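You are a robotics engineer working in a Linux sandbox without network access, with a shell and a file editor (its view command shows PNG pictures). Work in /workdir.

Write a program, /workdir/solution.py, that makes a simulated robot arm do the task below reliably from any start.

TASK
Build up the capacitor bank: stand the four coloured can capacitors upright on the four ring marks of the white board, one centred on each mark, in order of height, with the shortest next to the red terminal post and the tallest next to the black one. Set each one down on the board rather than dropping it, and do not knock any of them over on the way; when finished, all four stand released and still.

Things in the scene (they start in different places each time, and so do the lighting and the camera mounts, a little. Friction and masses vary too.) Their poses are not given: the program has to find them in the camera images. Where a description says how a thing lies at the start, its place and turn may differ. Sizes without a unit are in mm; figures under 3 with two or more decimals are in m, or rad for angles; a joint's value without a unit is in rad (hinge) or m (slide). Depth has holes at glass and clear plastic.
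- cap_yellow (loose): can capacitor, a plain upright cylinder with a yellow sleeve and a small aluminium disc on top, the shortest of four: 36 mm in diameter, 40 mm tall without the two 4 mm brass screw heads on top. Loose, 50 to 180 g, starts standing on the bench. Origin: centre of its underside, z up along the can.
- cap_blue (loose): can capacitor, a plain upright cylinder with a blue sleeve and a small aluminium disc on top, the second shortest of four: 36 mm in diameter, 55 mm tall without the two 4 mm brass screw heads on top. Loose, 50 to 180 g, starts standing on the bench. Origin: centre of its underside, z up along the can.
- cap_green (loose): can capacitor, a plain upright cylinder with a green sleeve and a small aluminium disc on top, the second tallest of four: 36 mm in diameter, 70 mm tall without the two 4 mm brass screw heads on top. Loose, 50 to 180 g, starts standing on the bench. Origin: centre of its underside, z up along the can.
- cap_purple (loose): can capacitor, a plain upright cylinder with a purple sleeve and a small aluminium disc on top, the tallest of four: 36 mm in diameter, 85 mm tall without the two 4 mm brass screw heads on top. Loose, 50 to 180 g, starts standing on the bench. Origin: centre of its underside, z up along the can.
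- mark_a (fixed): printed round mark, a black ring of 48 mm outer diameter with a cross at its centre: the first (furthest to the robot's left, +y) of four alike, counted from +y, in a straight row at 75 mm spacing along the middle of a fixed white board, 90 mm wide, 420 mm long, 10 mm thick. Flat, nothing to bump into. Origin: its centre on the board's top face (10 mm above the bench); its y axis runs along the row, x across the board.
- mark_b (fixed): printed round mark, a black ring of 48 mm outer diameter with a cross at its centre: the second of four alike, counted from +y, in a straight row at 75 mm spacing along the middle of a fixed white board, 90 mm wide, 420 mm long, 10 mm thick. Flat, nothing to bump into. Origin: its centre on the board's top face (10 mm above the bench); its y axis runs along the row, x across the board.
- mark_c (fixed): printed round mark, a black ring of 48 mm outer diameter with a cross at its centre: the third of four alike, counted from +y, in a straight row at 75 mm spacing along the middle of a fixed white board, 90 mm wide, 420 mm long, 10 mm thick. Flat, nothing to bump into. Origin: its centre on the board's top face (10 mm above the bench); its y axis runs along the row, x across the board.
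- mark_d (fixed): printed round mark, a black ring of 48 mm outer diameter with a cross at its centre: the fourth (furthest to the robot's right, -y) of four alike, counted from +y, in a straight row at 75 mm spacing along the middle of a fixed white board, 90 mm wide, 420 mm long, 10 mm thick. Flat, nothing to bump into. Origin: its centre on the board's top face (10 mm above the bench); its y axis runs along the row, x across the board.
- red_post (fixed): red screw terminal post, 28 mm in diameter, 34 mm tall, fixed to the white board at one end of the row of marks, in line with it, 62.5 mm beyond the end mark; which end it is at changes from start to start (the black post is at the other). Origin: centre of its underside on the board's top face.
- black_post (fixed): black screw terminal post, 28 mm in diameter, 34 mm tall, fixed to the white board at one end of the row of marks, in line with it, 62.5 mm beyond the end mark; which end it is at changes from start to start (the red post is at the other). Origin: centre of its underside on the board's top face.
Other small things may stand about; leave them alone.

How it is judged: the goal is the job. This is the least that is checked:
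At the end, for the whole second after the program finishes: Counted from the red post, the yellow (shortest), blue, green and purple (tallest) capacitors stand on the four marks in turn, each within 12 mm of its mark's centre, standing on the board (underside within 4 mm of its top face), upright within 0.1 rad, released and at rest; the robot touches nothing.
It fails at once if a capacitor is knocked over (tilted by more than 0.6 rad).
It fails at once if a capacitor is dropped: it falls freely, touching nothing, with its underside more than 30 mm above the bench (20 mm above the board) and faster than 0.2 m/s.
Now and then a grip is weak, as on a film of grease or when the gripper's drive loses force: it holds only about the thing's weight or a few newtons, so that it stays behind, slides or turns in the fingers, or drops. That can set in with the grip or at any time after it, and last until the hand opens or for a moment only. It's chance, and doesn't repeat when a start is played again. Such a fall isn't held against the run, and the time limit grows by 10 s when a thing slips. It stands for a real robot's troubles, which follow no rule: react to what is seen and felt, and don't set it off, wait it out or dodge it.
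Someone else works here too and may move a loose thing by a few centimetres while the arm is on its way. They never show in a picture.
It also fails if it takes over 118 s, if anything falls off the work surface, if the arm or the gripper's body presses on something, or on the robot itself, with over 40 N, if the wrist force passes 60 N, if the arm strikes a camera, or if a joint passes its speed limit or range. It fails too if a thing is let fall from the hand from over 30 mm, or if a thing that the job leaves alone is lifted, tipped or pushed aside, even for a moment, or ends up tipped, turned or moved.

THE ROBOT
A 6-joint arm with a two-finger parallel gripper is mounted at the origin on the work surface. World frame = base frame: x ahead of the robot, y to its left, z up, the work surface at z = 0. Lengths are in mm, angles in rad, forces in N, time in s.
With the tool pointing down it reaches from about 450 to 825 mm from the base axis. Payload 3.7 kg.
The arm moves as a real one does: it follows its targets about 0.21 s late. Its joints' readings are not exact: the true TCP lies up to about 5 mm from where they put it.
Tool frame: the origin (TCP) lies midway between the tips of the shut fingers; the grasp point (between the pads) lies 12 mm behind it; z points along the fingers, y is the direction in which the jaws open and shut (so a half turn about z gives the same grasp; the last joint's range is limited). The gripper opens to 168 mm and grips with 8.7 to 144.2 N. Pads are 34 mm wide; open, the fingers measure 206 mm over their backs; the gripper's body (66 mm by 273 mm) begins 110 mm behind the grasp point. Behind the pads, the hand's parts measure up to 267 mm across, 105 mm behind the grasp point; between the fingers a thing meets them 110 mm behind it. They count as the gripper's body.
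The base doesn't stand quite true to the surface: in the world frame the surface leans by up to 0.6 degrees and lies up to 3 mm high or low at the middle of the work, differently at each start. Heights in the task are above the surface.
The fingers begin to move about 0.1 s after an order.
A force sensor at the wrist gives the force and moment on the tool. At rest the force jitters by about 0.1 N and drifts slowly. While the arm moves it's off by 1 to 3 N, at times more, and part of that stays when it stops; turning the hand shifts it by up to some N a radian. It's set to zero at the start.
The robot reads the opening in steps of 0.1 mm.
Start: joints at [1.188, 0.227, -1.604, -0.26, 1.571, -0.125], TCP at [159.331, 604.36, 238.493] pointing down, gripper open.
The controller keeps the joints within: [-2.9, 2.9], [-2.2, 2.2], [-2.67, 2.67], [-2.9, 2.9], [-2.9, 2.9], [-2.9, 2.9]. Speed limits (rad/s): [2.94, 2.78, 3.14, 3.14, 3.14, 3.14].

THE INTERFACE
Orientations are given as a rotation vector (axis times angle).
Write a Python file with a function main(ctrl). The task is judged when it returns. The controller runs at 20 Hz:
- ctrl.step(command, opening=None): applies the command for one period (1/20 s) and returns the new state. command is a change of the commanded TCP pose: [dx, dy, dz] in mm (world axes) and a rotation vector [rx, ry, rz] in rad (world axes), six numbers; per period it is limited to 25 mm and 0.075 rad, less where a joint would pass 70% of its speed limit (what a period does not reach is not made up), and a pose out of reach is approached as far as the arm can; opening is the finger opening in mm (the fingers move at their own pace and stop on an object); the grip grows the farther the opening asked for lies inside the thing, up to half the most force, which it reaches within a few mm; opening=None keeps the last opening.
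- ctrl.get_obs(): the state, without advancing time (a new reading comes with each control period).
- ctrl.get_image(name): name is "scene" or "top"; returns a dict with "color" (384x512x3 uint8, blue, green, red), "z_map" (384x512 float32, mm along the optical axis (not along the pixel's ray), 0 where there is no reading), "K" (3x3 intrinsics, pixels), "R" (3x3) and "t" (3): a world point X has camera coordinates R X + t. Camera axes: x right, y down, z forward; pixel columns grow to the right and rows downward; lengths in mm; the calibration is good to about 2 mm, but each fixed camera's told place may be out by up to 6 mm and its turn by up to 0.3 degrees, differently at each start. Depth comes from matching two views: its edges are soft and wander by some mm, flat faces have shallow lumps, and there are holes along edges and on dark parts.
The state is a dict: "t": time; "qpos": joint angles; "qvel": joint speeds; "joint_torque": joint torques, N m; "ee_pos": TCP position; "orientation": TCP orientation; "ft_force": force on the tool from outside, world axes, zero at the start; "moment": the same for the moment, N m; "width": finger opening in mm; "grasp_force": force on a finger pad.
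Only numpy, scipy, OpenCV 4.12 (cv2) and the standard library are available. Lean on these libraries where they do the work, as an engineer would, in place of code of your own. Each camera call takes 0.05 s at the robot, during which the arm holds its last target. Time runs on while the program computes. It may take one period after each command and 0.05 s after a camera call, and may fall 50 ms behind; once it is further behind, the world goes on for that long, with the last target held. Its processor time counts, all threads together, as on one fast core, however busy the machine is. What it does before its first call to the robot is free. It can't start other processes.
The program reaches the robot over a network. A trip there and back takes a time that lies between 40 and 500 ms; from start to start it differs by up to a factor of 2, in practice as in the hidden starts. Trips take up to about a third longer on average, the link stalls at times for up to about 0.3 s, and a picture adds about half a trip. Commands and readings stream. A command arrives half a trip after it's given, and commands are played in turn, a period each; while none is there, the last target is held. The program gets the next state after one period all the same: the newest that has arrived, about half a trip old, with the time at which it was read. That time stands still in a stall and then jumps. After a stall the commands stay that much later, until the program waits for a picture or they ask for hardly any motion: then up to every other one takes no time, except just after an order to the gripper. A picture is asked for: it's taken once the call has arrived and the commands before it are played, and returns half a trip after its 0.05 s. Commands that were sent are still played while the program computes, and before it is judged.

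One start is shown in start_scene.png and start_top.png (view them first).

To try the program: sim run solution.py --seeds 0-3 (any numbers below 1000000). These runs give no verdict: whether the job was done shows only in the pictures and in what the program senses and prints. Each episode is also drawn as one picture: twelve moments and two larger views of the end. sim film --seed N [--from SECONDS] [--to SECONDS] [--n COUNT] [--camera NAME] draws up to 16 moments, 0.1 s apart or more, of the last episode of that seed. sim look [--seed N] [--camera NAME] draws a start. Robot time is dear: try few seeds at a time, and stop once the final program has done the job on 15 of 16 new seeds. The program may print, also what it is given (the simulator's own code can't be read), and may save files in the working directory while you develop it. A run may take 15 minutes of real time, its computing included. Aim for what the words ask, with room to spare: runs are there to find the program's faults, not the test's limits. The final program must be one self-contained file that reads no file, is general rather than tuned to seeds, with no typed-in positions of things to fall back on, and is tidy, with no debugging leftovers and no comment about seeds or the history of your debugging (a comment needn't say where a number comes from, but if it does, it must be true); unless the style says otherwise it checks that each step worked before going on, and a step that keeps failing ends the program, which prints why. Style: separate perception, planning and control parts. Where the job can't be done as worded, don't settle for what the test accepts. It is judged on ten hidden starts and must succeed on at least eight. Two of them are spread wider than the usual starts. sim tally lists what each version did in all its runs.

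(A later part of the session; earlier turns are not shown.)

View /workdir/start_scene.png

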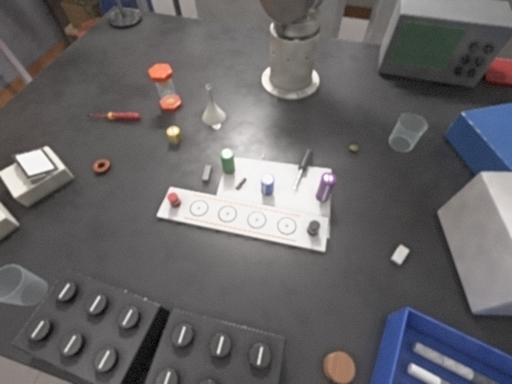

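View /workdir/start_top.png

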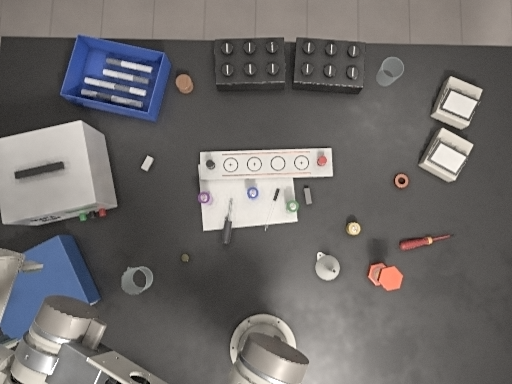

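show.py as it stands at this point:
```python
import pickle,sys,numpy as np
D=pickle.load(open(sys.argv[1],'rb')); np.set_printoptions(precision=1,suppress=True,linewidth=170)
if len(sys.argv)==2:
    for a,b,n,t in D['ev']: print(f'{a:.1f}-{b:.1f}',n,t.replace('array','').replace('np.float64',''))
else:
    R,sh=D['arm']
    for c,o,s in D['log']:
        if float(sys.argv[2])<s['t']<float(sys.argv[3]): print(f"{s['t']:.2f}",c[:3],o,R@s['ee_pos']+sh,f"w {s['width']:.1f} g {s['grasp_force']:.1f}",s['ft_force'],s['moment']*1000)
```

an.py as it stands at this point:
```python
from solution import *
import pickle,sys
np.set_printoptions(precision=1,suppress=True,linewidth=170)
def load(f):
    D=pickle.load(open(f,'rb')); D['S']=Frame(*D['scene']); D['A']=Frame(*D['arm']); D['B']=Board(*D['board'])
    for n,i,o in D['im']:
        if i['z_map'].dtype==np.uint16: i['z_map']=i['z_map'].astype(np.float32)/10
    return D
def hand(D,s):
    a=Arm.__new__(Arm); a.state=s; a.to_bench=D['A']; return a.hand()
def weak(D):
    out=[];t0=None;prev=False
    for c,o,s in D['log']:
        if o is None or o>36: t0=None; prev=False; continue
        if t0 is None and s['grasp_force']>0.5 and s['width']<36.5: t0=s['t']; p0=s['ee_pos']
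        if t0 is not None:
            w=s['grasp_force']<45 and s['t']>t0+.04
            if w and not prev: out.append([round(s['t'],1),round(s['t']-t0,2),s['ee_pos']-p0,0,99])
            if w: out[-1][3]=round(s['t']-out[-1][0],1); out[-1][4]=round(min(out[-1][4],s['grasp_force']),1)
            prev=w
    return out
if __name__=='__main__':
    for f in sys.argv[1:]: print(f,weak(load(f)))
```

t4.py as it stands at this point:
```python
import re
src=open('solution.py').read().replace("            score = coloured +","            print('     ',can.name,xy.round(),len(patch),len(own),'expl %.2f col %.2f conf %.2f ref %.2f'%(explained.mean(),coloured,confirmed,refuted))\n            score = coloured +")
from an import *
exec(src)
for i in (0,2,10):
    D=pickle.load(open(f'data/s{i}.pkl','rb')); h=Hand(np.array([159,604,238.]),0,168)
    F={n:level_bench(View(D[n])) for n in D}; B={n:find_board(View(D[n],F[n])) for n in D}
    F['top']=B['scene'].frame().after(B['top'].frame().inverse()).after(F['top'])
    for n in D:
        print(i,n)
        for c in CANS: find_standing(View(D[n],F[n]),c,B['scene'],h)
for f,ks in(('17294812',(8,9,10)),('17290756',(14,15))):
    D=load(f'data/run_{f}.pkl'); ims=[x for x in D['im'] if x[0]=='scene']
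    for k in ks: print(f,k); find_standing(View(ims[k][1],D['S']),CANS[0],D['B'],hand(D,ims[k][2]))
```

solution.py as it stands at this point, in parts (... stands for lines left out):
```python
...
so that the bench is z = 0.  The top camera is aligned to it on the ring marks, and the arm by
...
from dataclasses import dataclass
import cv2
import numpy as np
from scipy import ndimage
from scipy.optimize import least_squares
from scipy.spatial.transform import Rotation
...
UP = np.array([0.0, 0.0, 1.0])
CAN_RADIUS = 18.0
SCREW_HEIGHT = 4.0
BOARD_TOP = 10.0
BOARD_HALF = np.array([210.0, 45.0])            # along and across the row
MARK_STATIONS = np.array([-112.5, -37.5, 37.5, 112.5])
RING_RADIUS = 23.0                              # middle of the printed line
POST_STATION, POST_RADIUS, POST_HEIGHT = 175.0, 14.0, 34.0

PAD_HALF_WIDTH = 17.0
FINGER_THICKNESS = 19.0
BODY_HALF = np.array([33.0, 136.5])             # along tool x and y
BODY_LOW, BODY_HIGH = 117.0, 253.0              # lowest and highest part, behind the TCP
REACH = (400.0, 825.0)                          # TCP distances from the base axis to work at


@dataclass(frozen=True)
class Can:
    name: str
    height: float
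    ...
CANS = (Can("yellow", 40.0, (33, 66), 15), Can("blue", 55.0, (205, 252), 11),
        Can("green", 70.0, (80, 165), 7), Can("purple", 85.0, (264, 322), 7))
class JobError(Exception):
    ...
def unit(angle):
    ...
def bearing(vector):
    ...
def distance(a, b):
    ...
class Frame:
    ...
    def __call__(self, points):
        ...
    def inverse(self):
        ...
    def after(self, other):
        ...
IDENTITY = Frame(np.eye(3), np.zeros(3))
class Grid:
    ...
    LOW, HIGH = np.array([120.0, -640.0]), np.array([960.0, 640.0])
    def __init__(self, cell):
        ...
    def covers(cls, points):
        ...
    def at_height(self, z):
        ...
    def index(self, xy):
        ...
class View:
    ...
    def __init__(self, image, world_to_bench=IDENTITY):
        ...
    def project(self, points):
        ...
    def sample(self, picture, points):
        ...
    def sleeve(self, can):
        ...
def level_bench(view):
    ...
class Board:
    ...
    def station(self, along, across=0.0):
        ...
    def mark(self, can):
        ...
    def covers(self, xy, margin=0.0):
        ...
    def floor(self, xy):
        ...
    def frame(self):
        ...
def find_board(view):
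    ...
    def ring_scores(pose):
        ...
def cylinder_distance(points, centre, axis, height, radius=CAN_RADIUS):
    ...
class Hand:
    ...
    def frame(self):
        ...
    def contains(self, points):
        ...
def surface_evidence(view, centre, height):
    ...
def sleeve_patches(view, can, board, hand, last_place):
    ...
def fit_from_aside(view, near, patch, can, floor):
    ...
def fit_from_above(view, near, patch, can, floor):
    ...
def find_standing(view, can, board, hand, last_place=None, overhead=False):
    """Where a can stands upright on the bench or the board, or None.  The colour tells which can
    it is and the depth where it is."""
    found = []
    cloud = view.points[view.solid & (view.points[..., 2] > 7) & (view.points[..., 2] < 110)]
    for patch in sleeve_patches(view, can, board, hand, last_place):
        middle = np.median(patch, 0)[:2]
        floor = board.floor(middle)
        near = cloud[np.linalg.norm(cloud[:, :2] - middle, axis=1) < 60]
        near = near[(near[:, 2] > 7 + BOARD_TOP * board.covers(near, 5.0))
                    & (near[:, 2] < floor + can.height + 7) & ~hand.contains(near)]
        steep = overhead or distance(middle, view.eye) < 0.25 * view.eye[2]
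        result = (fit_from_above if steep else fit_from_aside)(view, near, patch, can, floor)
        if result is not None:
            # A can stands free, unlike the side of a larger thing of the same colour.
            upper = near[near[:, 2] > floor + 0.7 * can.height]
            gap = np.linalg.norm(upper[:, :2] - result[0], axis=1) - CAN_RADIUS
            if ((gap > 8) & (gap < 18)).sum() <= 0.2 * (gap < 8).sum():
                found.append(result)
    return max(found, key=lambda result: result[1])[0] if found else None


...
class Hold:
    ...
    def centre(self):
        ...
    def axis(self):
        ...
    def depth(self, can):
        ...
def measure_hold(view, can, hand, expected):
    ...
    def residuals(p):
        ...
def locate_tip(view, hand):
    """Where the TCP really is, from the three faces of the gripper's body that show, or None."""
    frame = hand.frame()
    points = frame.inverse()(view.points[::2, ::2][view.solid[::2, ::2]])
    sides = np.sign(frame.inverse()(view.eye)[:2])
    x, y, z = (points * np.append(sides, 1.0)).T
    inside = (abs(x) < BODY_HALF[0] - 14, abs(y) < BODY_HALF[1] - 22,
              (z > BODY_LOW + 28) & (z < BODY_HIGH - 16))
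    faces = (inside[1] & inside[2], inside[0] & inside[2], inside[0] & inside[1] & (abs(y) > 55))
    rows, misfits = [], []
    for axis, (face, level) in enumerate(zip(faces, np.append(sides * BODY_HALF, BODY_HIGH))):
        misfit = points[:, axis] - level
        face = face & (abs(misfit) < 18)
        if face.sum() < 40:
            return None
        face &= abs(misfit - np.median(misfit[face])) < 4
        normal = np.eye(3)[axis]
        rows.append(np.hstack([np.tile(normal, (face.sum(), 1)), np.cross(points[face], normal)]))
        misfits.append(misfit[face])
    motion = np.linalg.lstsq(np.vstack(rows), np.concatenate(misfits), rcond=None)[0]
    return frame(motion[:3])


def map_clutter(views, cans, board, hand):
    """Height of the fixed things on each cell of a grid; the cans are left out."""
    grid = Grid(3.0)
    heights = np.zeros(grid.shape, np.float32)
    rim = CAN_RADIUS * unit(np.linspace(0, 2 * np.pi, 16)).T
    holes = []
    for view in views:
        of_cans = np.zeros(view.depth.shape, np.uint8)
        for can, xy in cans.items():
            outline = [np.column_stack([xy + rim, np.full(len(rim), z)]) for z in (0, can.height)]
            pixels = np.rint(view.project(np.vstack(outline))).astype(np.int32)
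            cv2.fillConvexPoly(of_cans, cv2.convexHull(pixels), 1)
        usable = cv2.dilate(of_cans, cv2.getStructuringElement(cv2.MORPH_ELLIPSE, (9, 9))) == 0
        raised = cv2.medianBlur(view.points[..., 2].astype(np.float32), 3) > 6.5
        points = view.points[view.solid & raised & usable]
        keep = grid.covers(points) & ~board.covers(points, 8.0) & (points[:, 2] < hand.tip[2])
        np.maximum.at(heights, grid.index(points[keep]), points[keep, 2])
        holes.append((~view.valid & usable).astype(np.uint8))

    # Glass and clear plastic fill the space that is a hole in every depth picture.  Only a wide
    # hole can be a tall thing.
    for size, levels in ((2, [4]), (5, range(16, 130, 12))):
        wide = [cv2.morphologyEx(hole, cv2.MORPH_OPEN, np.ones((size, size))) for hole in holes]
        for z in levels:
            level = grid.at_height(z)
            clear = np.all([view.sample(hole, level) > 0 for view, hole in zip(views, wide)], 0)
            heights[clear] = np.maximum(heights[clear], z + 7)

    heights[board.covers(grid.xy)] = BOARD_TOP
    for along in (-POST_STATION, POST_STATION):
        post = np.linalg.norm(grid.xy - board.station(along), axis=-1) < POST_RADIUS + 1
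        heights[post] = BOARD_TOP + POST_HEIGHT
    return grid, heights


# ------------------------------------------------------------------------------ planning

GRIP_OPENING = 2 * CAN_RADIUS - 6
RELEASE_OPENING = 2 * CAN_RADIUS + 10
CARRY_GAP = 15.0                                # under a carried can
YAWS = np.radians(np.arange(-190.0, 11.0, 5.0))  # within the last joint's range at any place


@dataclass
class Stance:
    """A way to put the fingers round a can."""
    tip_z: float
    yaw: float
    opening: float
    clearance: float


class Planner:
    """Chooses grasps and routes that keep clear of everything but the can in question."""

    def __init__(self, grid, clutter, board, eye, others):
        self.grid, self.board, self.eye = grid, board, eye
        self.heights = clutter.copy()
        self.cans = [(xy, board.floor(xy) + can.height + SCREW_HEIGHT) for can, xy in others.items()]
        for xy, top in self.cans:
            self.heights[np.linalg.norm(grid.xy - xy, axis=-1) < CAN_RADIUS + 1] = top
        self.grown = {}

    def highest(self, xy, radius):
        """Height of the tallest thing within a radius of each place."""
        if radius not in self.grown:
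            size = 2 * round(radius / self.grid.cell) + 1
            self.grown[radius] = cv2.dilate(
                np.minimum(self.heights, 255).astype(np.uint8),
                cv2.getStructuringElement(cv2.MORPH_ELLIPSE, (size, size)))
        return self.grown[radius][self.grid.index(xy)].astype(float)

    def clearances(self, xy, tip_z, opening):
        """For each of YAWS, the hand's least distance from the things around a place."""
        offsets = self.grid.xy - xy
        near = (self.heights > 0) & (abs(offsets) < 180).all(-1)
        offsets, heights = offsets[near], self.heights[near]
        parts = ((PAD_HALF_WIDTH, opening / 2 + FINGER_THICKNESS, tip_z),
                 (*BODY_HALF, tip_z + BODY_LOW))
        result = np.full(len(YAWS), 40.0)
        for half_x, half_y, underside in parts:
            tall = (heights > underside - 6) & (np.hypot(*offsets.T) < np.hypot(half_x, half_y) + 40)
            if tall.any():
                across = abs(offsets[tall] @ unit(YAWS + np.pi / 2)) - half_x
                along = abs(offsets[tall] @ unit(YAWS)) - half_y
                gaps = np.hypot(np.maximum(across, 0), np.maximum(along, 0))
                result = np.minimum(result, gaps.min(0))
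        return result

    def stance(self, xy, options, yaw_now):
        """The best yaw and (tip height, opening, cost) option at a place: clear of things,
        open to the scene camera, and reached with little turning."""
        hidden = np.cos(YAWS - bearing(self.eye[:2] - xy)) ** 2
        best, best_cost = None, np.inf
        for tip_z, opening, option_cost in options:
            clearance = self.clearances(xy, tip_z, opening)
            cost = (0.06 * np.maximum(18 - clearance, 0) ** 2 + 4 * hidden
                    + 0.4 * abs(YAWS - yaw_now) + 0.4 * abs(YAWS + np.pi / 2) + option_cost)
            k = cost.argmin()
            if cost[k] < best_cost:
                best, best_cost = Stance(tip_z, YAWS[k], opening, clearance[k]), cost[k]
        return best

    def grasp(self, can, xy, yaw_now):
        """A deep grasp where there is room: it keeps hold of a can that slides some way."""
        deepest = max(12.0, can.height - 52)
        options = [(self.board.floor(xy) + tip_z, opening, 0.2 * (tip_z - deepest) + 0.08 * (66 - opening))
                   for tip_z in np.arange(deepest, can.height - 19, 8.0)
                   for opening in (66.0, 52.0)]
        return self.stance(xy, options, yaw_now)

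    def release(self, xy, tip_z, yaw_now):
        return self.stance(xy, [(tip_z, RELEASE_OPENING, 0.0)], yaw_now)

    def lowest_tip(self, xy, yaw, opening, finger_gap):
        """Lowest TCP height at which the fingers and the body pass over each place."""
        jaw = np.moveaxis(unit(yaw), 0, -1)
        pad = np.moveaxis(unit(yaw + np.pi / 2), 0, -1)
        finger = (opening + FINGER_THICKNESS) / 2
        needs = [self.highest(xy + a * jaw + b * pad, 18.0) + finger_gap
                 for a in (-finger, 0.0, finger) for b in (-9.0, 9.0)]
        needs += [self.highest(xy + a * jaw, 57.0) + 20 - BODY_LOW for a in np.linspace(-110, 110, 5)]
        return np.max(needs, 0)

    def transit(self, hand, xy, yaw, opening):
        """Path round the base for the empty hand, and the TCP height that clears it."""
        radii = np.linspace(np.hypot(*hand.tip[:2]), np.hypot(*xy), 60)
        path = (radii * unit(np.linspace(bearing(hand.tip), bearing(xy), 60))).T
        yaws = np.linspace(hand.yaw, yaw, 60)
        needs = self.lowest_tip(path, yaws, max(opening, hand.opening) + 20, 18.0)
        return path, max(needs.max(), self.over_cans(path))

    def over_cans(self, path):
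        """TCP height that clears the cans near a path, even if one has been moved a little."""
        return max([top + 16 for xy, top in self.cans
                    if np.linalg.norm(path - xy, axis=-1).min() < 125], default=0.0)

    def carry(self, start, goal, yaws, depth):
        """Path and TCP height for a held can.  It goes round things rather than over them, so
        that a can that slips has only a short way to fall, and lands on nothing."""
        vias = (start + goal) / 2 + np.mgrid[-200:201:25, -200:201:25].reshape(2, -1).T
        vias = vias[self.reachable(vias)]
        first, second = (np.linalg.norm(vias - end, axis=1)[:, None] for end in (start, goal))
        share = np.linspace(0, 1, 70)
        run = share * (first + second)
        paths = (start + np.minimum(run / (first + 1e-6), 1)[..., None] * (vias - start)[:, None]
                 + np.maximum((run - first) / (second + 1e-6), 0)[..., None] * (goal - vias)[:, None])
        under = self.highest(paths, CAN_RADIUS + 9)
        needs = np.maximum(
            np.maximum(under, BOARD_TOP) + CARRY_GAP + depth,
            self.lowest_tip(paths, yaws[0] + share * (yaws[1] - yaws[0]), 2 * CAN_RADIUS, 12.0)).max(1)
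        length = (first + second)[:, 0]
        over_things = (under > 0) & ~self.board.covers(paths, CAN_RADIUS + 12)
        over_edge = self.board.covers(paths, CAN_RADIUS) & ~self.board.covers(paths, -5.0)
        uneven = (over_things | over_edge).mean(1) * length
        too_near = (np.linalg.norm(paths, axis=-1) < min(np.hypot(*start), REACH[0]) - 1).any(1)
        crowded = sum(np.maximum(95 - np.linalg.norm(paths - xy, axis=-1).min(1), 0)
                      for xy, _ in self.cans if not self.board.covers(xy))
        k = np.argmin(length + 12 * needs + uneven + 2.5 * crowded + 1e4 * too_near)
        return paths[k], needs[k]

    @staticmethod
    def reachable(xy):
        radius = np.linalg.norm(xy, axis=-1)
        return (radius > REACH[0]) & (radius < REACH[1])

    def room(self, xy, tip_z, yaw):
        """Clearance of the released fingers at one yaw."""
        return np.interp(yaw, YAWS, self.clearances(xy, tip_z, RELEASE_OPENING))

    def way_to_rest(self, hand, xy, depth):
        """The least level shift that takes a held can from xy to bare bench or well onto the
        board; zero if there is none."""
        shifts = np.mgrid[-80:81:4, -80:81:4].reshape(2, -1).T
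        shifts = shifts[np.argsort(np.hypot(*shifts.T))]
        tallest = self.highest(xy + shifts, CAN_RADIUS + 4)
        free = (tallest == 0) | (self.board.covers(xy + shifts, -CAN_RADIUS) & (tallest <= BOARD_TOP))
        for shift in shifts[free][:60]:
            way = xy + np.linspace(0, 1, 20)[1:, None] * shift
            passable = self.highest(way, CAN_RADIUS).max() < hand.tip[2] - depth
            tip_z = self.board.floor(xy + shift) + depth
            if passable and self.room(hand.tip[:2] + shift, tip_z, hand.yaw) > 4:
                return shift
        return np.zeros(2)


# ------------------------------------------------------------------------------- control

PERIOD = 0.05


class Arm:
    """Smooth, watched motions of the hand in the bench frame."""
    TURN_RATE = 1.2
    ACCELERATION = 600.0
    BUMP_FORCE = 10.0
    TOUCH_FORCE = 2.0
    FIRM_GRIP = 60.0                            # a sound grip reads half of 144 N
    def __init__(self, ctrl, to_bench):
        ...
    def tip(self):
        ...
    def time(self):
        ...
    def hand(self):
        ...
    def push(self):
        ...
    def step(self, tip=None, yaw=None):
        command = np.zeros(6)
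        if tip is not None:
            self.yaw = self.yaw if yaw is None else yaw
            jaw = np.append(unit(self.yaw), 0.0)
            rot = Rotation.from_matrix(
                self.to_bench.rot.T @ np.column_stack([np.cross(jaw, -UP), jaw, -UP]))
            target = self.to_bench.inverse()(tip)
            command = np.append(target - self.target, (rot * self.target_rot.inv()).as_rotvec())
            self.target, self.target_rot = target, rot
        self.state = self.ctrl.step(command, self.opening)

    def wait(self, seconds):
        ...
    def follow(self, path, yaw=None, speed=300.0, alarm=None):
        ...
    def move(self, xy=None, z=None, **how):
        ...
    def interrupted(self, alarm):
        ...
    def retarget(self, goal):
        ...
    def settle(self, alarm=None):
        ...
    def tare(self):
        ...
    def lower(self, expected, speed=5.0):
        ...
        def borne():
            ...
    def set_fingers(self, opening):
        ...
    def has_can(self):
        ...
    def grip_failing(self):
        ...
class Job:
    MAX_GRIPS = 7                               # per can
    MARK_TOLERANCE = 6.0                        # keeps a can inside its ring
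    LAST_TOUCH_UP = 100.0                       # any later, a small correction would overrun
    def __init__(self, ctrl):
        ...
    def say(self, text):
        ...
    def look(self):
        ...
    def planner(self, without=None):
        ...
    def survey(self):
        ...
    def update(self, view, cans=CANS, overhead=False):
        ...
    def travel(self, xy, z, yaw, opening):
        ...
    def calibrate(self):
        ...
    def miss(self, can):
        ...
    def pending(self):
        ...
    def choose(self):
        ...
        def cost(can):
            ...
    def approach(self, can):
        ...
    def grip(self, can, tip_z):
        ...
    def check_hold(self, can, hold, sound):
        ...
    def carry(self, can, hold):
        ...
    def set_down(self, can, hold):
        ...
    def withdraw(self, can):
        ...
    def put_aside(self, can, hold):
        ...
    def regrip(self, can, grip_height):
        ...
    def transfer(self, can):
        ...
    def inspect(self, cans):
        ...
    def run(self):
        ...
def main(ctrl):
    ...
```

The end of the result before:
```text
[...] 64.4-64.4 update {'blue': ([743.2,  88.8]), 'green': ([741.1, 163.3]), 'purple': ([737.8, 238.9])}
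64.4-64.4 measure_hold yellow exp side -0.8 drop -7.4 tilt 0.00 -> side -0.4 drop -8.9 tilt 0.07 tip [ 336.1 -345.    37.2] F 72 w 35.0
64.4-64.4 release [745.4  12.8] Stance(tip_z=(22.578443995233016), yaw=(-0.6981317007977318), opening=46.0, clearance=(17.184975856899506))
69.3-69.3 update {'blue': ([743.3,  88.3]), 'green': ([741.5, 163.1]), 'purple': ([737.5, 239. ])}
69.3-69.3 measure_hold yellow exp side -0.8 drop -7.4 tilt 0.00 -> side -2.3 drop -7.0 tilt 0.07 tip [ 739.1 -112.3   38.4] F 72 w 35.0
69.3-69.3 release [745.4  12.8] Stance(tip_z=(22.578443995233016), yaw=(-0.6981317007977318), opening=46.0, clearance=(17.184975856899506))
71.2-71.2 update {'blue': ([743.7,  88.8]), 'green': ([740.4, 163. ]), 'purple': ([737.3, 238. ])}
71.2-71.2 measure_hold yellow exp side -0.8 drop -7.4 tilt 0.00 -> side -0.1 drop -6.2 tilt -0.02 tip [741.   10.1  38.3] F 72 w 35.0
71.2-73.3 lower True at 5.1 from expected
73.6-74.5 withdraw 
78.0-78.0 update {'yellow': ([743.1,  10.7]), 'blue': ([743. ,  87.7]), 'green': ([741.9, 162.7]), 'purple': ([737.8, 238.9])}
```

```bash
cd /workdir; python3 show.py data/run_17751049.pkl 54.5 56.6; python3 - <<'E'
from an import *
import glob
S=[s for f in glob.glob('data/run*') for c,o,s in pickle.load(open(f,'rb'))['log'][::5]]
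q=np.array([s['qpos'] for s in S]); p=np.array([s['ee_pos'] for s in S]); r=np.hypot(p[:,0],p[:,1])
m=p[:,2]<150
A=lambda r,z:np.column_stack([r*0+1,r,r*r,z,z*z])
w=np.linalg.lstsq(A(r[m],p[m,2]),np.cos(q[m,2]),rcond=None)[0]; print(np.std(A(r[m],p[m,2])@w-np.cos(q[m,2])))
for z in(10,30,60,120):
    rr=np.arange(300,500.); c=A(rr,rr*0+z)@w; print(z,rr[np.argmin(abs(c-np.cos(2.67)))])
src=open('solution.py').read().replace("                found.append(result)","                found.append(result); print(can.name,steep,result,len(patch),((gap > 8) & (gap < 18)).sum(),(gap < 8).sum())")
exec(src)
for f,ks in(('17294812',(6,7)),('17117051',(16,))):
    D=load(f'data/run_{f}.pkl'); ims=[x for x in D['im'] if x[0]=='scene']
    for k in ks: print(f,k,hand(D,ims[k][2])); find_standing(View(ims[k][1],D['S']),CANS[1],D['B'],hand(D,ims[k][2]))
E
```

```text
54.52 [ 0.  -0.  -1.1] 30.0 [738.5  86.6  36.5] w 35.0 g 72.1 [-0.3  0.3 -0.7] [9.5 0.3 7.8]
54.58 [ 0.  -0.  -1.1] 30.0 [738.7  86.7  35.6] w 35.0 g 72.1 [ 0.   0.3 -0.6] [ 1.1 20.8  5.2]
54.62 [ 0.  -0.  -1.1] 30.0 [738.8  86.7  34.6] w 35.0 g 72.1 [-0.2 -0.  -0.8] [ 6.   5.  10.3]
54.67 [ 0.  -0.  -1.1] 30.0 [738.9  86.8  33.6] w 35.0 g 72.1 [-0.1 -0.2 -0.7] [ 7.1  6.5 -4.3]
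54.73 [ 0.  -0.  -1.1] 30.0 [739.   86.8  32.6] w 35.0 g 72.1 [-0.2 -0.3 -1.1] [-14.   -8.4   9.1]
54.77 [ 0.  -0.  -1.1] 30.0 [739.   86.8  31.5] w 35.0 g 72.1 [-0.3 -0.7 -0.8] [0.8 4.2 6.5]
54.83 [ 0.  -0.  -1.1] 30.0 [738.9  86.8  30.3] w 35.0 g 72.1 [-0.5 -0.4 -0.8] [ 4.8 15.1  7.2]
54.88 [ 0.  -0.  -1.1] 30.0 [738.8  86.8  29.2] w 35.0 g 72.1 [-0.4 -0.5 -1.3] [-1.2  5.8  4.1]
54.92 [ 0.  -0.  -1.1] 30.0 [738.7  86.8  28. ] w 35.0 g 72.1 [-0.4  0.3 -1.2] [-10.5   8.7   5.1]
54.98 [ 0.  -0.  -1.1] 30.0 [738.6  86.8  26.9] w 35.0 g 72.1 [ 0.   0.1 -0.9] [-0.8 13.4 -2.7]
55.02 [ 0.  -0.  -1.1] 30.0 [738.6  86.8  25.8] w 35.0 g 72.1 [-0.3  0.1 -0.9] [-6.8  0.5  8.1]
55.08 [ 0.  -0.  -1.1] 30.0 [738.6  86.8  24.8] w 35.0 g 72.1 [-0.5  0.2 -1.1] [ 0.7  1.1 17. ]
55.12 [ 0.  -0.  -0.5] 30.0 [738.6  86.8  23.8] w 35.0 g 72.1 [-0.4 -0.  -1.2] [ 5.9  9.  11.7]
55.17 [0. 0. 0.] 30.0 [738.6  86.9  22.6] w 35.0 g 72.1 [-0.2  0.1 -0.8] [ 9.9 10.1  7.3]
55.23 [0. 0. 0.] 30.0 [738.5  86.9  21.5] w 35.0 g 72.1 [-0.1  0.3 -0.7] [ 7.  -4.7  8.7]
55.27 [0. 0. 0.] 30.0 [738.5  86.9  20.4] w 35.0 g 72.1 [-0.2  0.1 -1. ] [ 9.4 -5.8  6.5]
55.33 [0. 0. 0.] 30.0 [738.4  86.9  19.5] w 35.0 g 72.1 [-0.3  0.4 -1.1] [ 4.3 -8.6 11. ]
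55.38 [0. 0. 0.] 30.0 [738.3  86.9  19. ] w 35.0 g 72.1 [-0.4  0.4 -1. ] [-0.  17.1  1.4]
55.42 [0. 0. 0.] 30.0 [738.3  86.9  18.7] w 35.0 g 72.1 [-0.2  0.1 -0.9] [ 4.1 24.4  7.3]
55.48 [0. 0. 0.] 30.0 [738.4  86.9  18.7] w 35.0 g 72.1 [-0.1  0.2 -0.8] [6.7 5.4 7.8]
55.52 [0. 0. 0.] 30.0 [738.5  86.9  18.7] w 35.0 g 72.1 [-0.   0.1 -0.8] [14.8  8.1  4.3]
55.58 [ 0.  -0.  -0.2] 30.0 [738.6  86.9  18.8] w 35.0 g 72.1 [-0.1  0.1 -0.7] [ 1.6 17.1  4. ]
55.62 [ 0.  -0.  -0.2] 30.0 [738.6  86.9  18.8] w 35.0 g 72.1 [-0.3  0.1 -0.8] [11.9 -2.4  6.8]
55.67 [ 0.  -0.  -0.2] 30.0 [738.6  86.9  18.8] w 35.0 g 72.1 [-0.2  0.2 -0.8] [17.3 -4.2  3.4]
55.73 [ 0.  -0.  -0.2] 30.0 [738.6  86.9  18.8] w 35.0 g 72.1 [-0.3  0.1 -0.6] [ 7.2 12.4  7.7]
55.77 [ 0.  -0.  -0.2] 30.0 [738.7  86.9  18.7] w 35.0 g 72.1 [-0.2  0.1 -0.8] [12.3  6.6 -3.6]
55.83 [ 0.  -0.  -0.2] 30.0 [738.7  86.9  18.5] w 35.0 g 72.1 [-0.3  0.3 -0.8] [9.4 6.3 4.4]
55.88 [ 0.  -0.  -0.2] 30.0 [738.6  86.9  18.2] w 35.0 g 72.1 [-0.3  0.1 -0.9] [ 0.  11.8 -2.7]
55.92 [ 0.  -0.  -0.2] 30.0 [738.6  86.9  18. ] w 35.0 g 73.1 [-0.4 -0.   0.8] [ 26.4 137.9   5.2]
55.98 [ 0.  -0.  -0.2] 30.0 [738.7  86.9  17.8] w 35.0 g 74.1 [-2.1  0.1  4.4] [ 31.  733.6  28.4]
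56.02 [-0.   0.   2.1] 30.0 [738.8  86.9  17.7] w 35.0 g 74.8 [-3.3  0.1  6.4] [  48.7 1147.6   49.5]
56.08 [0. 0. 0.] 46.0 [738.9  86.9  17.7] w 35.0 g 75.3 [-4.5 -0.1  8.1] [  51.8 1503.7   71.6]
56.12 [0. 0. 0.] 46.0 [738.9  86.9  17.6] w 35.0 g 75.9 [-5.  -0.   9.3] [  53.8 1694.2   71.8]
56.17 [0. 0. 0.] 46.0 [738.9  86.9  17.6] w 35.0 g 75.8 [-5.   0.1  9.4] [  58.7 1701.    74.3]
56.23 [0. 0. 0.] 46.0 [739.1  86.3  17.8] w 37.5 g 4.8 [ 6.1 -6.6  9.5] [-1784.  -1528.3   133.4]
56.27 [0. 0. 0.] 46.0 [739.3  85.8  18.1] w 41.9 g 3.3 [ 4.2 -5.   6.9] [-1251.2  -979.     90.6]
56.33 [0. 0. 0.] 46.0 [739.3  85.9  18.2] w 44.8 g 1.4 [ 1.6 -1.6  3. ] [-494.8 -342.5   37.2]
56.38 [0. 0. 0.] 46.0 [739.2  86.   18.1] w 45.6 g 2.1 [ 2.6 -2.4  4.2] [-674.8 -641.6   41.6]
56.42 [0. 0. 0.] 46.0 [739.1  86.   18.1] w 45.8 g 2.0 [ 2.3 -2.5  4.2] [-681.  -603.5   53.6]
56.48 [0. 0. 0.] 46.0 [738.9  86.2  18.1] w 45.8 g 1.8 [ 1.9 -2.1  3.6] [-632.3 -485.5   51.8]
56.52 [0. 0. 0.] 46.0 [738.8  86.4  18.1] w 46.0 g 1.5 [ 1.4 -1.8  3.2] [-565.  -366.2   46.3]
56.58 [-0.   0.   0.5] 46.0 [738.6  86.6  18.1] w 46.0 g 1.2 [ 1.1 -1.6  2.8] [-475.4 -295.3   44.5]
0.007219632398357793
10 396.0
30 393.0
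60 384.0
120 344.0
17294812 6 Hand(tip=array([579.5, -27.4,  59.9]), yaw=np.float64(-0.9477892515192448), opening=35.04)
blue False (array([764.5, 410.5]), np.float64(0.6669956294938673)) 42 0 0
17294812 7 Hand(tip=array([647. ,  54.1,  60.2]), yaw=np.float64(-0.6128180871722151), opening=35.04)
blue False (array([ 453.4, -233.8]), np.float64(2.031413612565445)) 197 0 111
17117051 16 Hand(tip=array([ 662.2, -104.6,   38.8]), yaw=np.float64(-0.7853344116409371), opening=35.04)
blue False (array([762.1, 402.3]), np.float64(0.823592575548397)) 47 0 0
```

```bash
cd /workdir; python3 - <<'E'
s=open('solution.py').read()
def rep(a,b):
    global s
    assert s.count(a)==1,(s.count(a),a); s=s.replace(a,b)
rep("BODY_LOW, BODY_HIGH = 117.0, 253.0              # lowest and highest part, behind the TCP","BODY_LOW, BODY_HIGH = 117.0, 260.0              # its lowest part and top, above the fingertips")
rep("<= 0.2 * (gap < 8).sum()","< 0.2 * (gap < 8).sum()")
rep("deepest = max(12.0, can.height - 52)","deepest = max(9.0, can.height - 59)")
rep("np.arange(deepest, can.height - 19, 8.0)","np.arange(deepest, can.height - 25, 5.0)")
rep("REACH = (400.0, 825.0) ","REACH = (410.0, 825.0) ")
rep('''            rot = Rotation.from_matrix(
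                self.to_bench.rot.T @ np.column_stack([np.cross(jaw, -UP), jaw, -UP]))
''','''            # Near the base the elbow runs out of travel; leaning the hand keeps the wrist out.
            lean = max(REACH[0] - np.hypot(*tip[:2]), 0) / self.WRIST_HEIGHT
            rot = (Rotation.from_rotvec(lean * np.append(unit(bearing(tip) + np.pi / 2), 0.0))
                   * Rotation.from_matrix(
                       self.to_bench.rot.T @ np.column_stack([np.cross(jaw, -UP), jaw, -UP])))
''')
rep("    TURN_RATE = 1.2\n","    WRIST_HEIGHT = 430.0                        # roughly, above the fingertips\n    TURN_RATE = 1.2\n")
rep("face = face & (abs(misfit) < 18)","face = face & (abs(misfit) < 20)")
open('solution.py','w').write(s)
E
cat > x_near.txt <<'E'
def run():
    job.survey(); job.calibrate(); arm=job.arm
    xy=job.board.station(0); job.travel(xy,30.,job.board.angle%np.pi-np.pi+np.pi/2 if False else -1.57,36.)
    t=arm.lower(BOARD_TOP); print('fingertips touch board',t,arm.hand().tip); arm.tare(); arm.move(z=40.); arm.settle()
    can=CANS[3]; real=Board.mark
    pl=job.planner(can); spot=min((376*unit(a) for a in np.arange(-.6,.6,.03) if pl.highest(376*unit(a),54.)==0),key=lambda p:distance(p,job.places[can]))
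    Board.mark=lambda b,c: spot if c is can else real(b,c)
    rc=Planner.carry; Planner.carry=lambda p,a,b,y,d:(a+np.linspace(0,1,70)[:,None]*(b-a),d+50+0*rc(p,a,b,y,d)[1])
    rb=Board.covers
    job.transfer(can); Planner.carry=rc; job.unchecked.clear(); Board.mark=real
    job.inspect([can]); print('near spot',spot,job.places[can])
    job.transfer(can); job.inspect([can]); print('miss',job.miss(can),'q3',min(s['qpos'][2] for c,o,s in spy.log))
job.run=run
E
python3 mkdev.py x_near.txt; sim run dev.py --seeds 14-15 | tee last.txt; for f in $(grep -o 'data/run.*pkl' last.txt); do python3 show.py $f | grep -e measure -e lower -e grip | cut -c1-170; done
```

```text
seed 14: ran (51.31 s, 0.57 s of it while the program computed)
  peaks (forces smoothed over 0.04 s; joint_speed as a share of its limit): {'wrist_N': 51.34, 'joint_speed': 0.37}
  printed:
      5.7 s  camera and arm differ by [-2.3  3.7 -3.7] mm
    fingertips touch board True [631.1 -38.7   9.9]
     11.8 s  the empty hand felt a bump
     19.4 s  purple is not held soundly
     31.4 s  purple set down on its mark
    near spot [ 333.5 -173.6] [ 332.4 -172.5]
     47.3 s  purple set down on its mark
    miss 2.9006667311987924 q3 -2.6128068420103525
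    data/run_17843117.pkl
seed 15: stopped at 13.12 s: the force at the wrist passed 60 N (13.12 s, 0.34 s of it while the program computed)
  peaks (forces smoothed over 0.04 s; joint_speed as a share of its limit): {'wrist_N': 61.26, 'joint_speed': 0.36}
  printed:
      7.1 s  camera and arm differ by [-4.5 -1.  -7.1] mm
    fingertips touch board True [670.7 -33.7  10.8]
     12.9 s  the empty hand felt a bump
seed 14 drawn, picture: /workdir/pics/film_33_14.png
seed 15 drawn, picture: /workdir/pics/film_33_15.png
2 run
8.4-11.2 lower True at -0.1 from expected
16.5-19.1 grip side 0.5 drop -16.3 tilt 0.00
19.4-19.4 measure_hold purple exp side 0.5 drop -16.3 tilt 0.00 -> side -0.0 drop -16.6 tilt 0.04 tip [ 397.2 -200.9   26.2] F 24 w 35.5
19.4-20.8 lower False at -4.1 from expected
21.3-22.7 grip side -0.4 drop -16.6 tilt 0.00
24.0-24.0 measure_hold purple exp side -0.4 drop -16.6 tilt 0.00 -> side -0.2 drop -16.3 tilt -0.02 tip [ 396.8 -199.1   75.1] F 72 w 35.0
25.6-25.6 measure_hold purple exp side -0.4 drop -16.6 tilt 0.00 -> side -0.3 drop -16.5 tilt -0.05 tip [ 332.9 -173.3   75.4] F 72 w 35.0
25.6-29.7 lower True at 0.8 from expected
36.0-38.5 grip side 0.3 drop -16.1 tilt 0.00
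39.5-39.5 measure_hold purple exp side 0.3 drop -16.1 tilt 0.00 -> side 0.1 drop -16.6 tilt 0.01 tip [ 332.  -172.8   55.1] F 70 w 35.3
42.0-42.0 measure_hold purple exp side 0.3 drop -16.1 tilt 0.00 -> side 1.2 drop -16.2 tilt 0.05 tip [ 519.1 -163.9   56.6] F 70 w 35.3
43.8-43.8 measure_hold purple exp side 0.3 drop -16.1 tilt 0.00 -> side -0.0 drop -15.3 tilt 0.07 tip [ 600.4 -146.5   51.9] F 70 w 35.3
43.8-45.9 lower True at 1.9 from expected
```

```bash
cd /workdir; python3 show.py data/run_17843117.pkl 10.9 13.2 | cut -c1-100;  python3 show.py data/run_17843117.pkl 37.9 39.6 | cut -c1-100
```

```text
10.93 [ 0.   0.  -0.2] 36.0 [631.  -38.7  10.8] w 36.1 g 0.0 [-0.   0.4  0.1] [-17.2 -10.4   1.4]
10.98 [ 0.   0.  -0.2] 36.0 [631.  -38.7  10.5] w 36.1 g 0.0 [ 0.1  0.5 -0. ] [-20.3  -8.2  -1.1]
11.03 [ 0.   0.  -0.2] 36.0 [631.  -38.7  10.3] w 36.1 g 0.0 [0.1 0.4 0. ] [-17.7  -4.3   0.3]
11.08 [ 0.   0.  -0.2] 36.0 [631.  -38.7  10. ] w 36.1 g 0.0 [-0.1  0.3  0.2] [-16.1  -2.1  -1.6]
11.13 [ 0.   0.  -0.2] 36.0 [631.1 -38.7   9.9] w 35.9 g 7.4 [-10.7   3.7  14.5] [ 437.5 2849.1 -309
11.18 [-0.  -0.   1.6] 36.0 [631.1 -38.7   9.9] w 35.9 g 10.1 [-15.9   4.7  20.1] [ 601.  4333.7 -45
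11.22 [0. 0. 0.] 36.0 [631.1 -38.7   9.8] w 35.9 g 11.2 [-18.5   5.   22.3] [ 617.9 5032.2 -537.6]
11.28 [0. 0. 0.] 36.0 [631.1 -38.7   9.8] w 35.9 g 15.1 [-24.4   6.6  29.9] [ 814.  6721.8 -699.8]
11.33 [0. 0. 0.] 36.0 [631.1 -38.7   9.8] w 35.9 g 15.2 [-24.2   6.4  30.2] [ 755.3 6617.9 -677.5]
11.38 [-0.  -0.   0.5] 36.0 [631.1 -38.7   9.8] w 35.9 g 14.9 [-23.6   6.1  29.6] [ 730.  6472.6 -65
11.40 [-0.  -0.   1.4] 36.0 [631.1 -38.7   9.8] w 35.9 g 14.4 [-23.1   6.   28.7] [ 710.  6351.6 -66
11.40 [-0.  -0.   2.5] 36.0 [631.1 -38.7   9.8] w 35.9 g 14.4 [-23.1   6.   28.7] [ 710.  6351.6 -66
11.53 [-0.  -0.   3.6] 36.0 [631.1 -38.7   9.9] w 35.9 g 7.5 [-11.7   3.6  15. ] [ 448.8 3149.2 -332
11.58 [ 1.5 -0.2 -9.6] 36.0 [631.1 -38.7   9.9] w 35.9 g 4.0 [-4.9  2.5  7.8] [ 319.5 1304.  -133. ]
11.63 [0. 0. 0.] 36.0 [631.  -38.7   9.9] w 35.9 g 0.5 [1.5 0.5 1.2] [  22.6 -341.9   34.2]
11.68 [-0.1  0.   0.1] 36.0 [630.6 -38.6  10. ] w 36.1 g 0.0 [ 0.2  0.2 -0.4] [-16.7 -42.9  -0.5]
11.78 [-0.  -0.   0.4] 36.0 [630.3 -38.6  11.9] w 36.1 g 0.0 [-0.1  0.   1. ] [-3.2  6.8  8.7]
11.82 [-0.8  0.1  1.5] 36.0 [630.8 -38.7  12.3] w 36.1 g 0.0 [0.1 0.  0.1] [-11.6   2.4   8.5]
11.88 [0. 0. 0.] 66.0 [631.8 -38.8  12. ] w 36.1 g 0.0 [0.4 0.7 0.4] [-25.6 -58.3  -1.9]
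11.93 [0. 0. 0.] 66.0 [631.8 -38.7  10.8] w 36.1 g 0.0 [ 0.4  0.5 -0.2] [-25.2 -61.1 -11.8]
11.98 [0. 0. 0.] 66.0 [631.5 -38.6   9.9] w 36.1 g 5.6 [-5.1  1.6 12.4] [  94.3 1723.4 -229.9]
12.03 [0. 0. 0.] 66.0 [631.7 -37.1   9.9] w 39.3 g 26.0 [-47.2  25.3  51.4] [ 5090.6 12949.7 -1428.6
12.07 [0. 0. 0.] 66.0 [632.2 -35.6  10.3] w 44.4 g 1.2 [3.2 8.2 4.3] [1271.3 -442.8    1.4]
12.13 [0. 0. 0.] 66.0 [631.9 -37.5  10.3] w 52.9 g 0.0 [-0.4 -0.5 -0.2] [-128.4   12.2   -4.6]
12.18 [0. 0. 0.] 66.0 [631.8 -37.9  10.3] w 60.3 g 0.0 [-0.   0.3  0. ] [-18.6 -15.4   1.9]
12.23 [0. 0. 0.] 66.0 [631.8 -38.   10.3] w 63.9 g 0.0 [0.1 0.4 0.1] [-23.8 -15.9   3.2]
12.28 [0. 0. 0.] 66.0 [631.8 -38.1  10.3] w 65.3 g 0.0 [0.1 0.3 0.1] [-30.   -4.8  -5.7]
12.33 [0. 0. 0.] 66.0 [631.8 -38.3  10.3] w 65.7 g 0.0 [0.  0.3 0. ] [-18.4  -6.3   7.3]
12.38 [0. 0. 0.] 66.0 [631.8 -38.4  10.3] w 65.8 g 0.0 [-0.2  0.4 -0. ] [-17.6  -9.6  -5.6]
12.43 [0. 0. 0.] 66.0 [631.8 -38.5  10.3] w 66.0 g 0.0 [ 0.   0.2 -0.1] [-16.9  -3.4   9.5]
12.47 [0. 0. 0.] 66.0 [631.7 -38.6  10.3] w 66.0 g 0.0 [-0.1  0.2 -0.1] [-21.3   0.8  -0.3]
12.52 [-0.  -0.   0.3] 66.0 [631.7 -38.6  10.3] w 66.0 g 0.0 [-0.   0.3  0.1] [-24.5  -0.3  -8. ]
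12.58 [-0. -0.  1.] 66.0 [631.7 -38.7  10.3] w 66.0 g 0.0 [0.  0.3 0. ] [-22.6  -7.   -0.1]
12.63 [-0.  -0.   1.9] 66.0 [631.6 -38.7  10.2] w 66.0 g 0.0 [-0.2  0.1 -0.1] [-19.8  -4.2  -8.6]
12.68 [-0. -0.  3.] 66.0 [631.6 -38.7  10.3] w 66.0 g 0.0 [ 0.1  0.2 -0.2] [-15.9   3.9  -0.3]
12.73 [-0.  -0.   4.2] 66.0 [631.7 -38.7  10.6] w 66.0 g 0.0 [ 0.2  0.6 -0.5] [-18.  -16.8  -4.6]
12.78 [-0.  -0.   5.5] 66.0 [631.7 -38.7  11.2] w 66.0 g 0.0 [ 0.4  0.6 -0.1] [-27.3 -25.1   3.6]
12.83 [-0.  -0.   6.7] 66.0 [631.3 -38.7  12.1] w 66.0 g 0.0 [ 0.4  0.3 -0.7] [-16.2 -16.7   3. ]
12.88 [-0.  -0.   7.9] 66.0 [630.9 -38.6  13.7] w 66.0 g 0.0 [ 0.5  0.7 -1.2] [-37.1 -14.8  -1. ]
12.93 [-0.  -0.   8.8] 66.0 [630.5 -38.5  15.7] w 66.0 g 0.0 [-0.3  0.8 -1.6] [-30.8 -14.5  -7.6]
12.98 [-0.  -0.   9.4] 66.0 [630.  -38.4  20. ] w 66.0 g 0.0 [-0.9  1.3 -1.3] [-19.7  20.    4.7]
13.03 [-0.  -0.   9.7] 66.0 [630.1 -38.5  25.3] w 66.0 g 0.0 [-0.9  0.9 -2. ] [-10.7  -5.4   3. ]
13.08 [-0.  -0.   9.7] 66.0 [630.5 -38.5  32. ] w 66.0 g 0.0 [-0.   0.5 -1.6] [-17.2 -17.5   9.1]
13.13 [-0.  -0.   9.7] 66.0 [630.9 -38.6  39.7] w 66.0 g 0.0 [ 0.5  0.7 -0.8] [-22.9 -29.7  -3.8]
13.18 [-0.  -0.   9.4] 66.0 [631.2 -38.7  48.1] w 66.0 g 0.0 [0.5 1.2 0. ] [-22.  -16.2   4. ]
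38.00 [0. 0. 0.] 66.0 [ 332.8 -173.9   27. ] w 66.0 g 0.0 [0.1 0.2 0.1] [-116.1 -204.8   -5.8]
38.05 [0. 0. 0.] 30.0 [ 332.7 -173.8   26.9] w 66.0 g 0.0 [ 0.1 -0.   0. ] [-128.6 -193.    -3.2]
38.10 [0. 0. 0.] 30.0 [ 332.7 -173.8   26.7] w 66.0 g 0.0 [ 0.1  0.1 -0. ] [-125.1 -206.9   -4.6]
38.15 [0. 0. 0.] 30.0 [ 332.6 -173.6   26.6] w 66.0 g 0.0 [0.3 0.2 0.1] [-121.3 -199.3   -4.3]
38.20 [0. 0. 0.] 30.0 [ 332.5 -173.5   26.4] w 62.6 g 0.0 [ 0.2  0.1 -0.2] [-129.6 -208.8    3.3]
38.25 [0. 0. 0.] 30.0 [ 332.5 -173.5   26.3] w 56.4 g 0.0 [ 0.2  0.3 -0.1] [-133.3 -206.8    1.3]
38.30 [0. 0. 0.] 30.0 [ 332.5 -173.4   26.3] w 49.1 g 0.0 [ 0.   0.1 -0.1] [-128.9 -200.5   -2.5]
38.35 [0. 0. 0.] 30.0 [ 332.5 -173.4   26.2] w 41.5 g 0.0 [ 0.   0.1 -0.1] [-122.1 -215.1   -2.4]
38.40 [0. 0. 0.] 30.0 [ 332.6 -173.5   26.3] w 35.5 g 70.2 [ 0.7 -1.7  5.8] [-375.4  -93.7   -2.4]
38.43 [0. 0. 0.] 30.0 [ 332.6 -173.5   26.4] w 35.3 g 69.8 [ 0.1 -0.1  2.9] [-118.2 -103.4   -9.2]
38.50 [0. 0. 0.] 30.0 [ 332.6 -173.5   26.4] w 35.3 g 69.8 [-0.3  0.1  3.2] [-154.8  -36.7    1.5]
38.55 [-0.  -0.   0.5] 30.0 [ 332.6 -173.5   26.4] w 35.3 g 69.8 [-0.3  0.1  3.2] [-180.5  -36.3   -
38.59 [-0.  -0.   1.4] 30.0 [ 332.6 -173.5   26.4] w 35.3 g 69.8 [-0.3  0.   3.1] [-190.1  -32.2   -
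38.64 [-0.  -0.   2.4] 30.0 [ 332.6 -173.5   26.4] w 35.3 g 69.8 [-0.4 -0.   3.2] [-204.1  -26.    -
38.70 [-0.  -0.   3.2] 30.0 [ 332.6 -173.5   26.4] w 35.3 g 69.9 [ 0.6 -0.9  3.1] [-423.5 -287.6   1
38.75 [-0.  -0.   3.7] 30.0 [ 332.3 -173.2   26.4] w 35.3 g 70.0 [ 1.6 -0.7  6. ] [-463.1 -476.4   1
38.80 [-0.  -0.   3.7] 30.0 [ 331.5 -172.6   26.5] w 35.3 g 69.8 [ 0.6  0.1 -1.2] [-218.  -312.5  -1
38.85 [-0.  -0.   3.7] 30.0 [ 330.5 -171.8   27.2] w 35.3 g 69.8 [-0.5  0.9 -3. ] [ -99.7 -192.8   -
38.90 [-0.  -0.   3.7] 30.0 [ 330.3 -171.6   29.2] w 35.3 g 69.8 [-0.3  1.  -2.8] [-113.4 -207.    -
38.95 [-0.  -0.   3.2] 30.0 [ 330.9 -172.    32.4] w 35.3 g 69.8 [-0.   0.4 -2.1] [-154.5 -251.3   -
39.00 [-0.  -0.   2.4] 30.0 [ 331.5 -172.4   36.1] w 35.3 g 69.8 [-0.  -0.5 -2.1] [-156.6 -270.9    
39.05 [-0.  -0.   1.4] 30.0 [ 331.8 -172.7   39.8] w 35.3 g 69.8 [ 0.1 -0.8 -2.4] [-150.2 -247.5  -1
39.10 [-0.  -0.   0.5] 30.0 [ 332.1 -172.9   43.5] w 35.3 g 69.8 [ 0.2 -0.5 -2.1] [-147.7 -237.3    
39.15 [0. 0. 0.] 30.0 [ 332.4 -173.1   47.1] w 35.3 g 69.8 [ 0.2  0.1 -1.5] [-136.2 -227.9    0.9]
39.20 [0. 0. 0.] 30.0 [ 332.7 -173.4   50.3] w 35.3 g 69.8 [ 0.   0.  -1.3] [-134.9 -225.2    6.5]
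39.25 [0. 0. 0.] 30.0 [ 333.  -173.6   52.9] w 35.3 g 69.8 [-0.   0.3 -1.3] [-133.7 -238.8   -3. ]
39.30 [0. 0. 0.] 30.0 [ 333.2 -173.7   54.6] w 35.3 g 69.8 [ 0.1 -0.1 -0.9] [-148.4 -239.3   -0.6]
39.35 [0. 0. 0.] 30.0 [ 333.1 -173.6   55.4] w 35.3 g 69.8 [ 0.2 -0.2 -1. ] [-140.5 -239.4   -3.5]
39.53 [0. 0. 0.] 30.0 [ 332.  -172.8   55.1] w 35.3 g 69.8 [-0.   0.2 -1.8] [-133.6 -219.9   -1.6]
```

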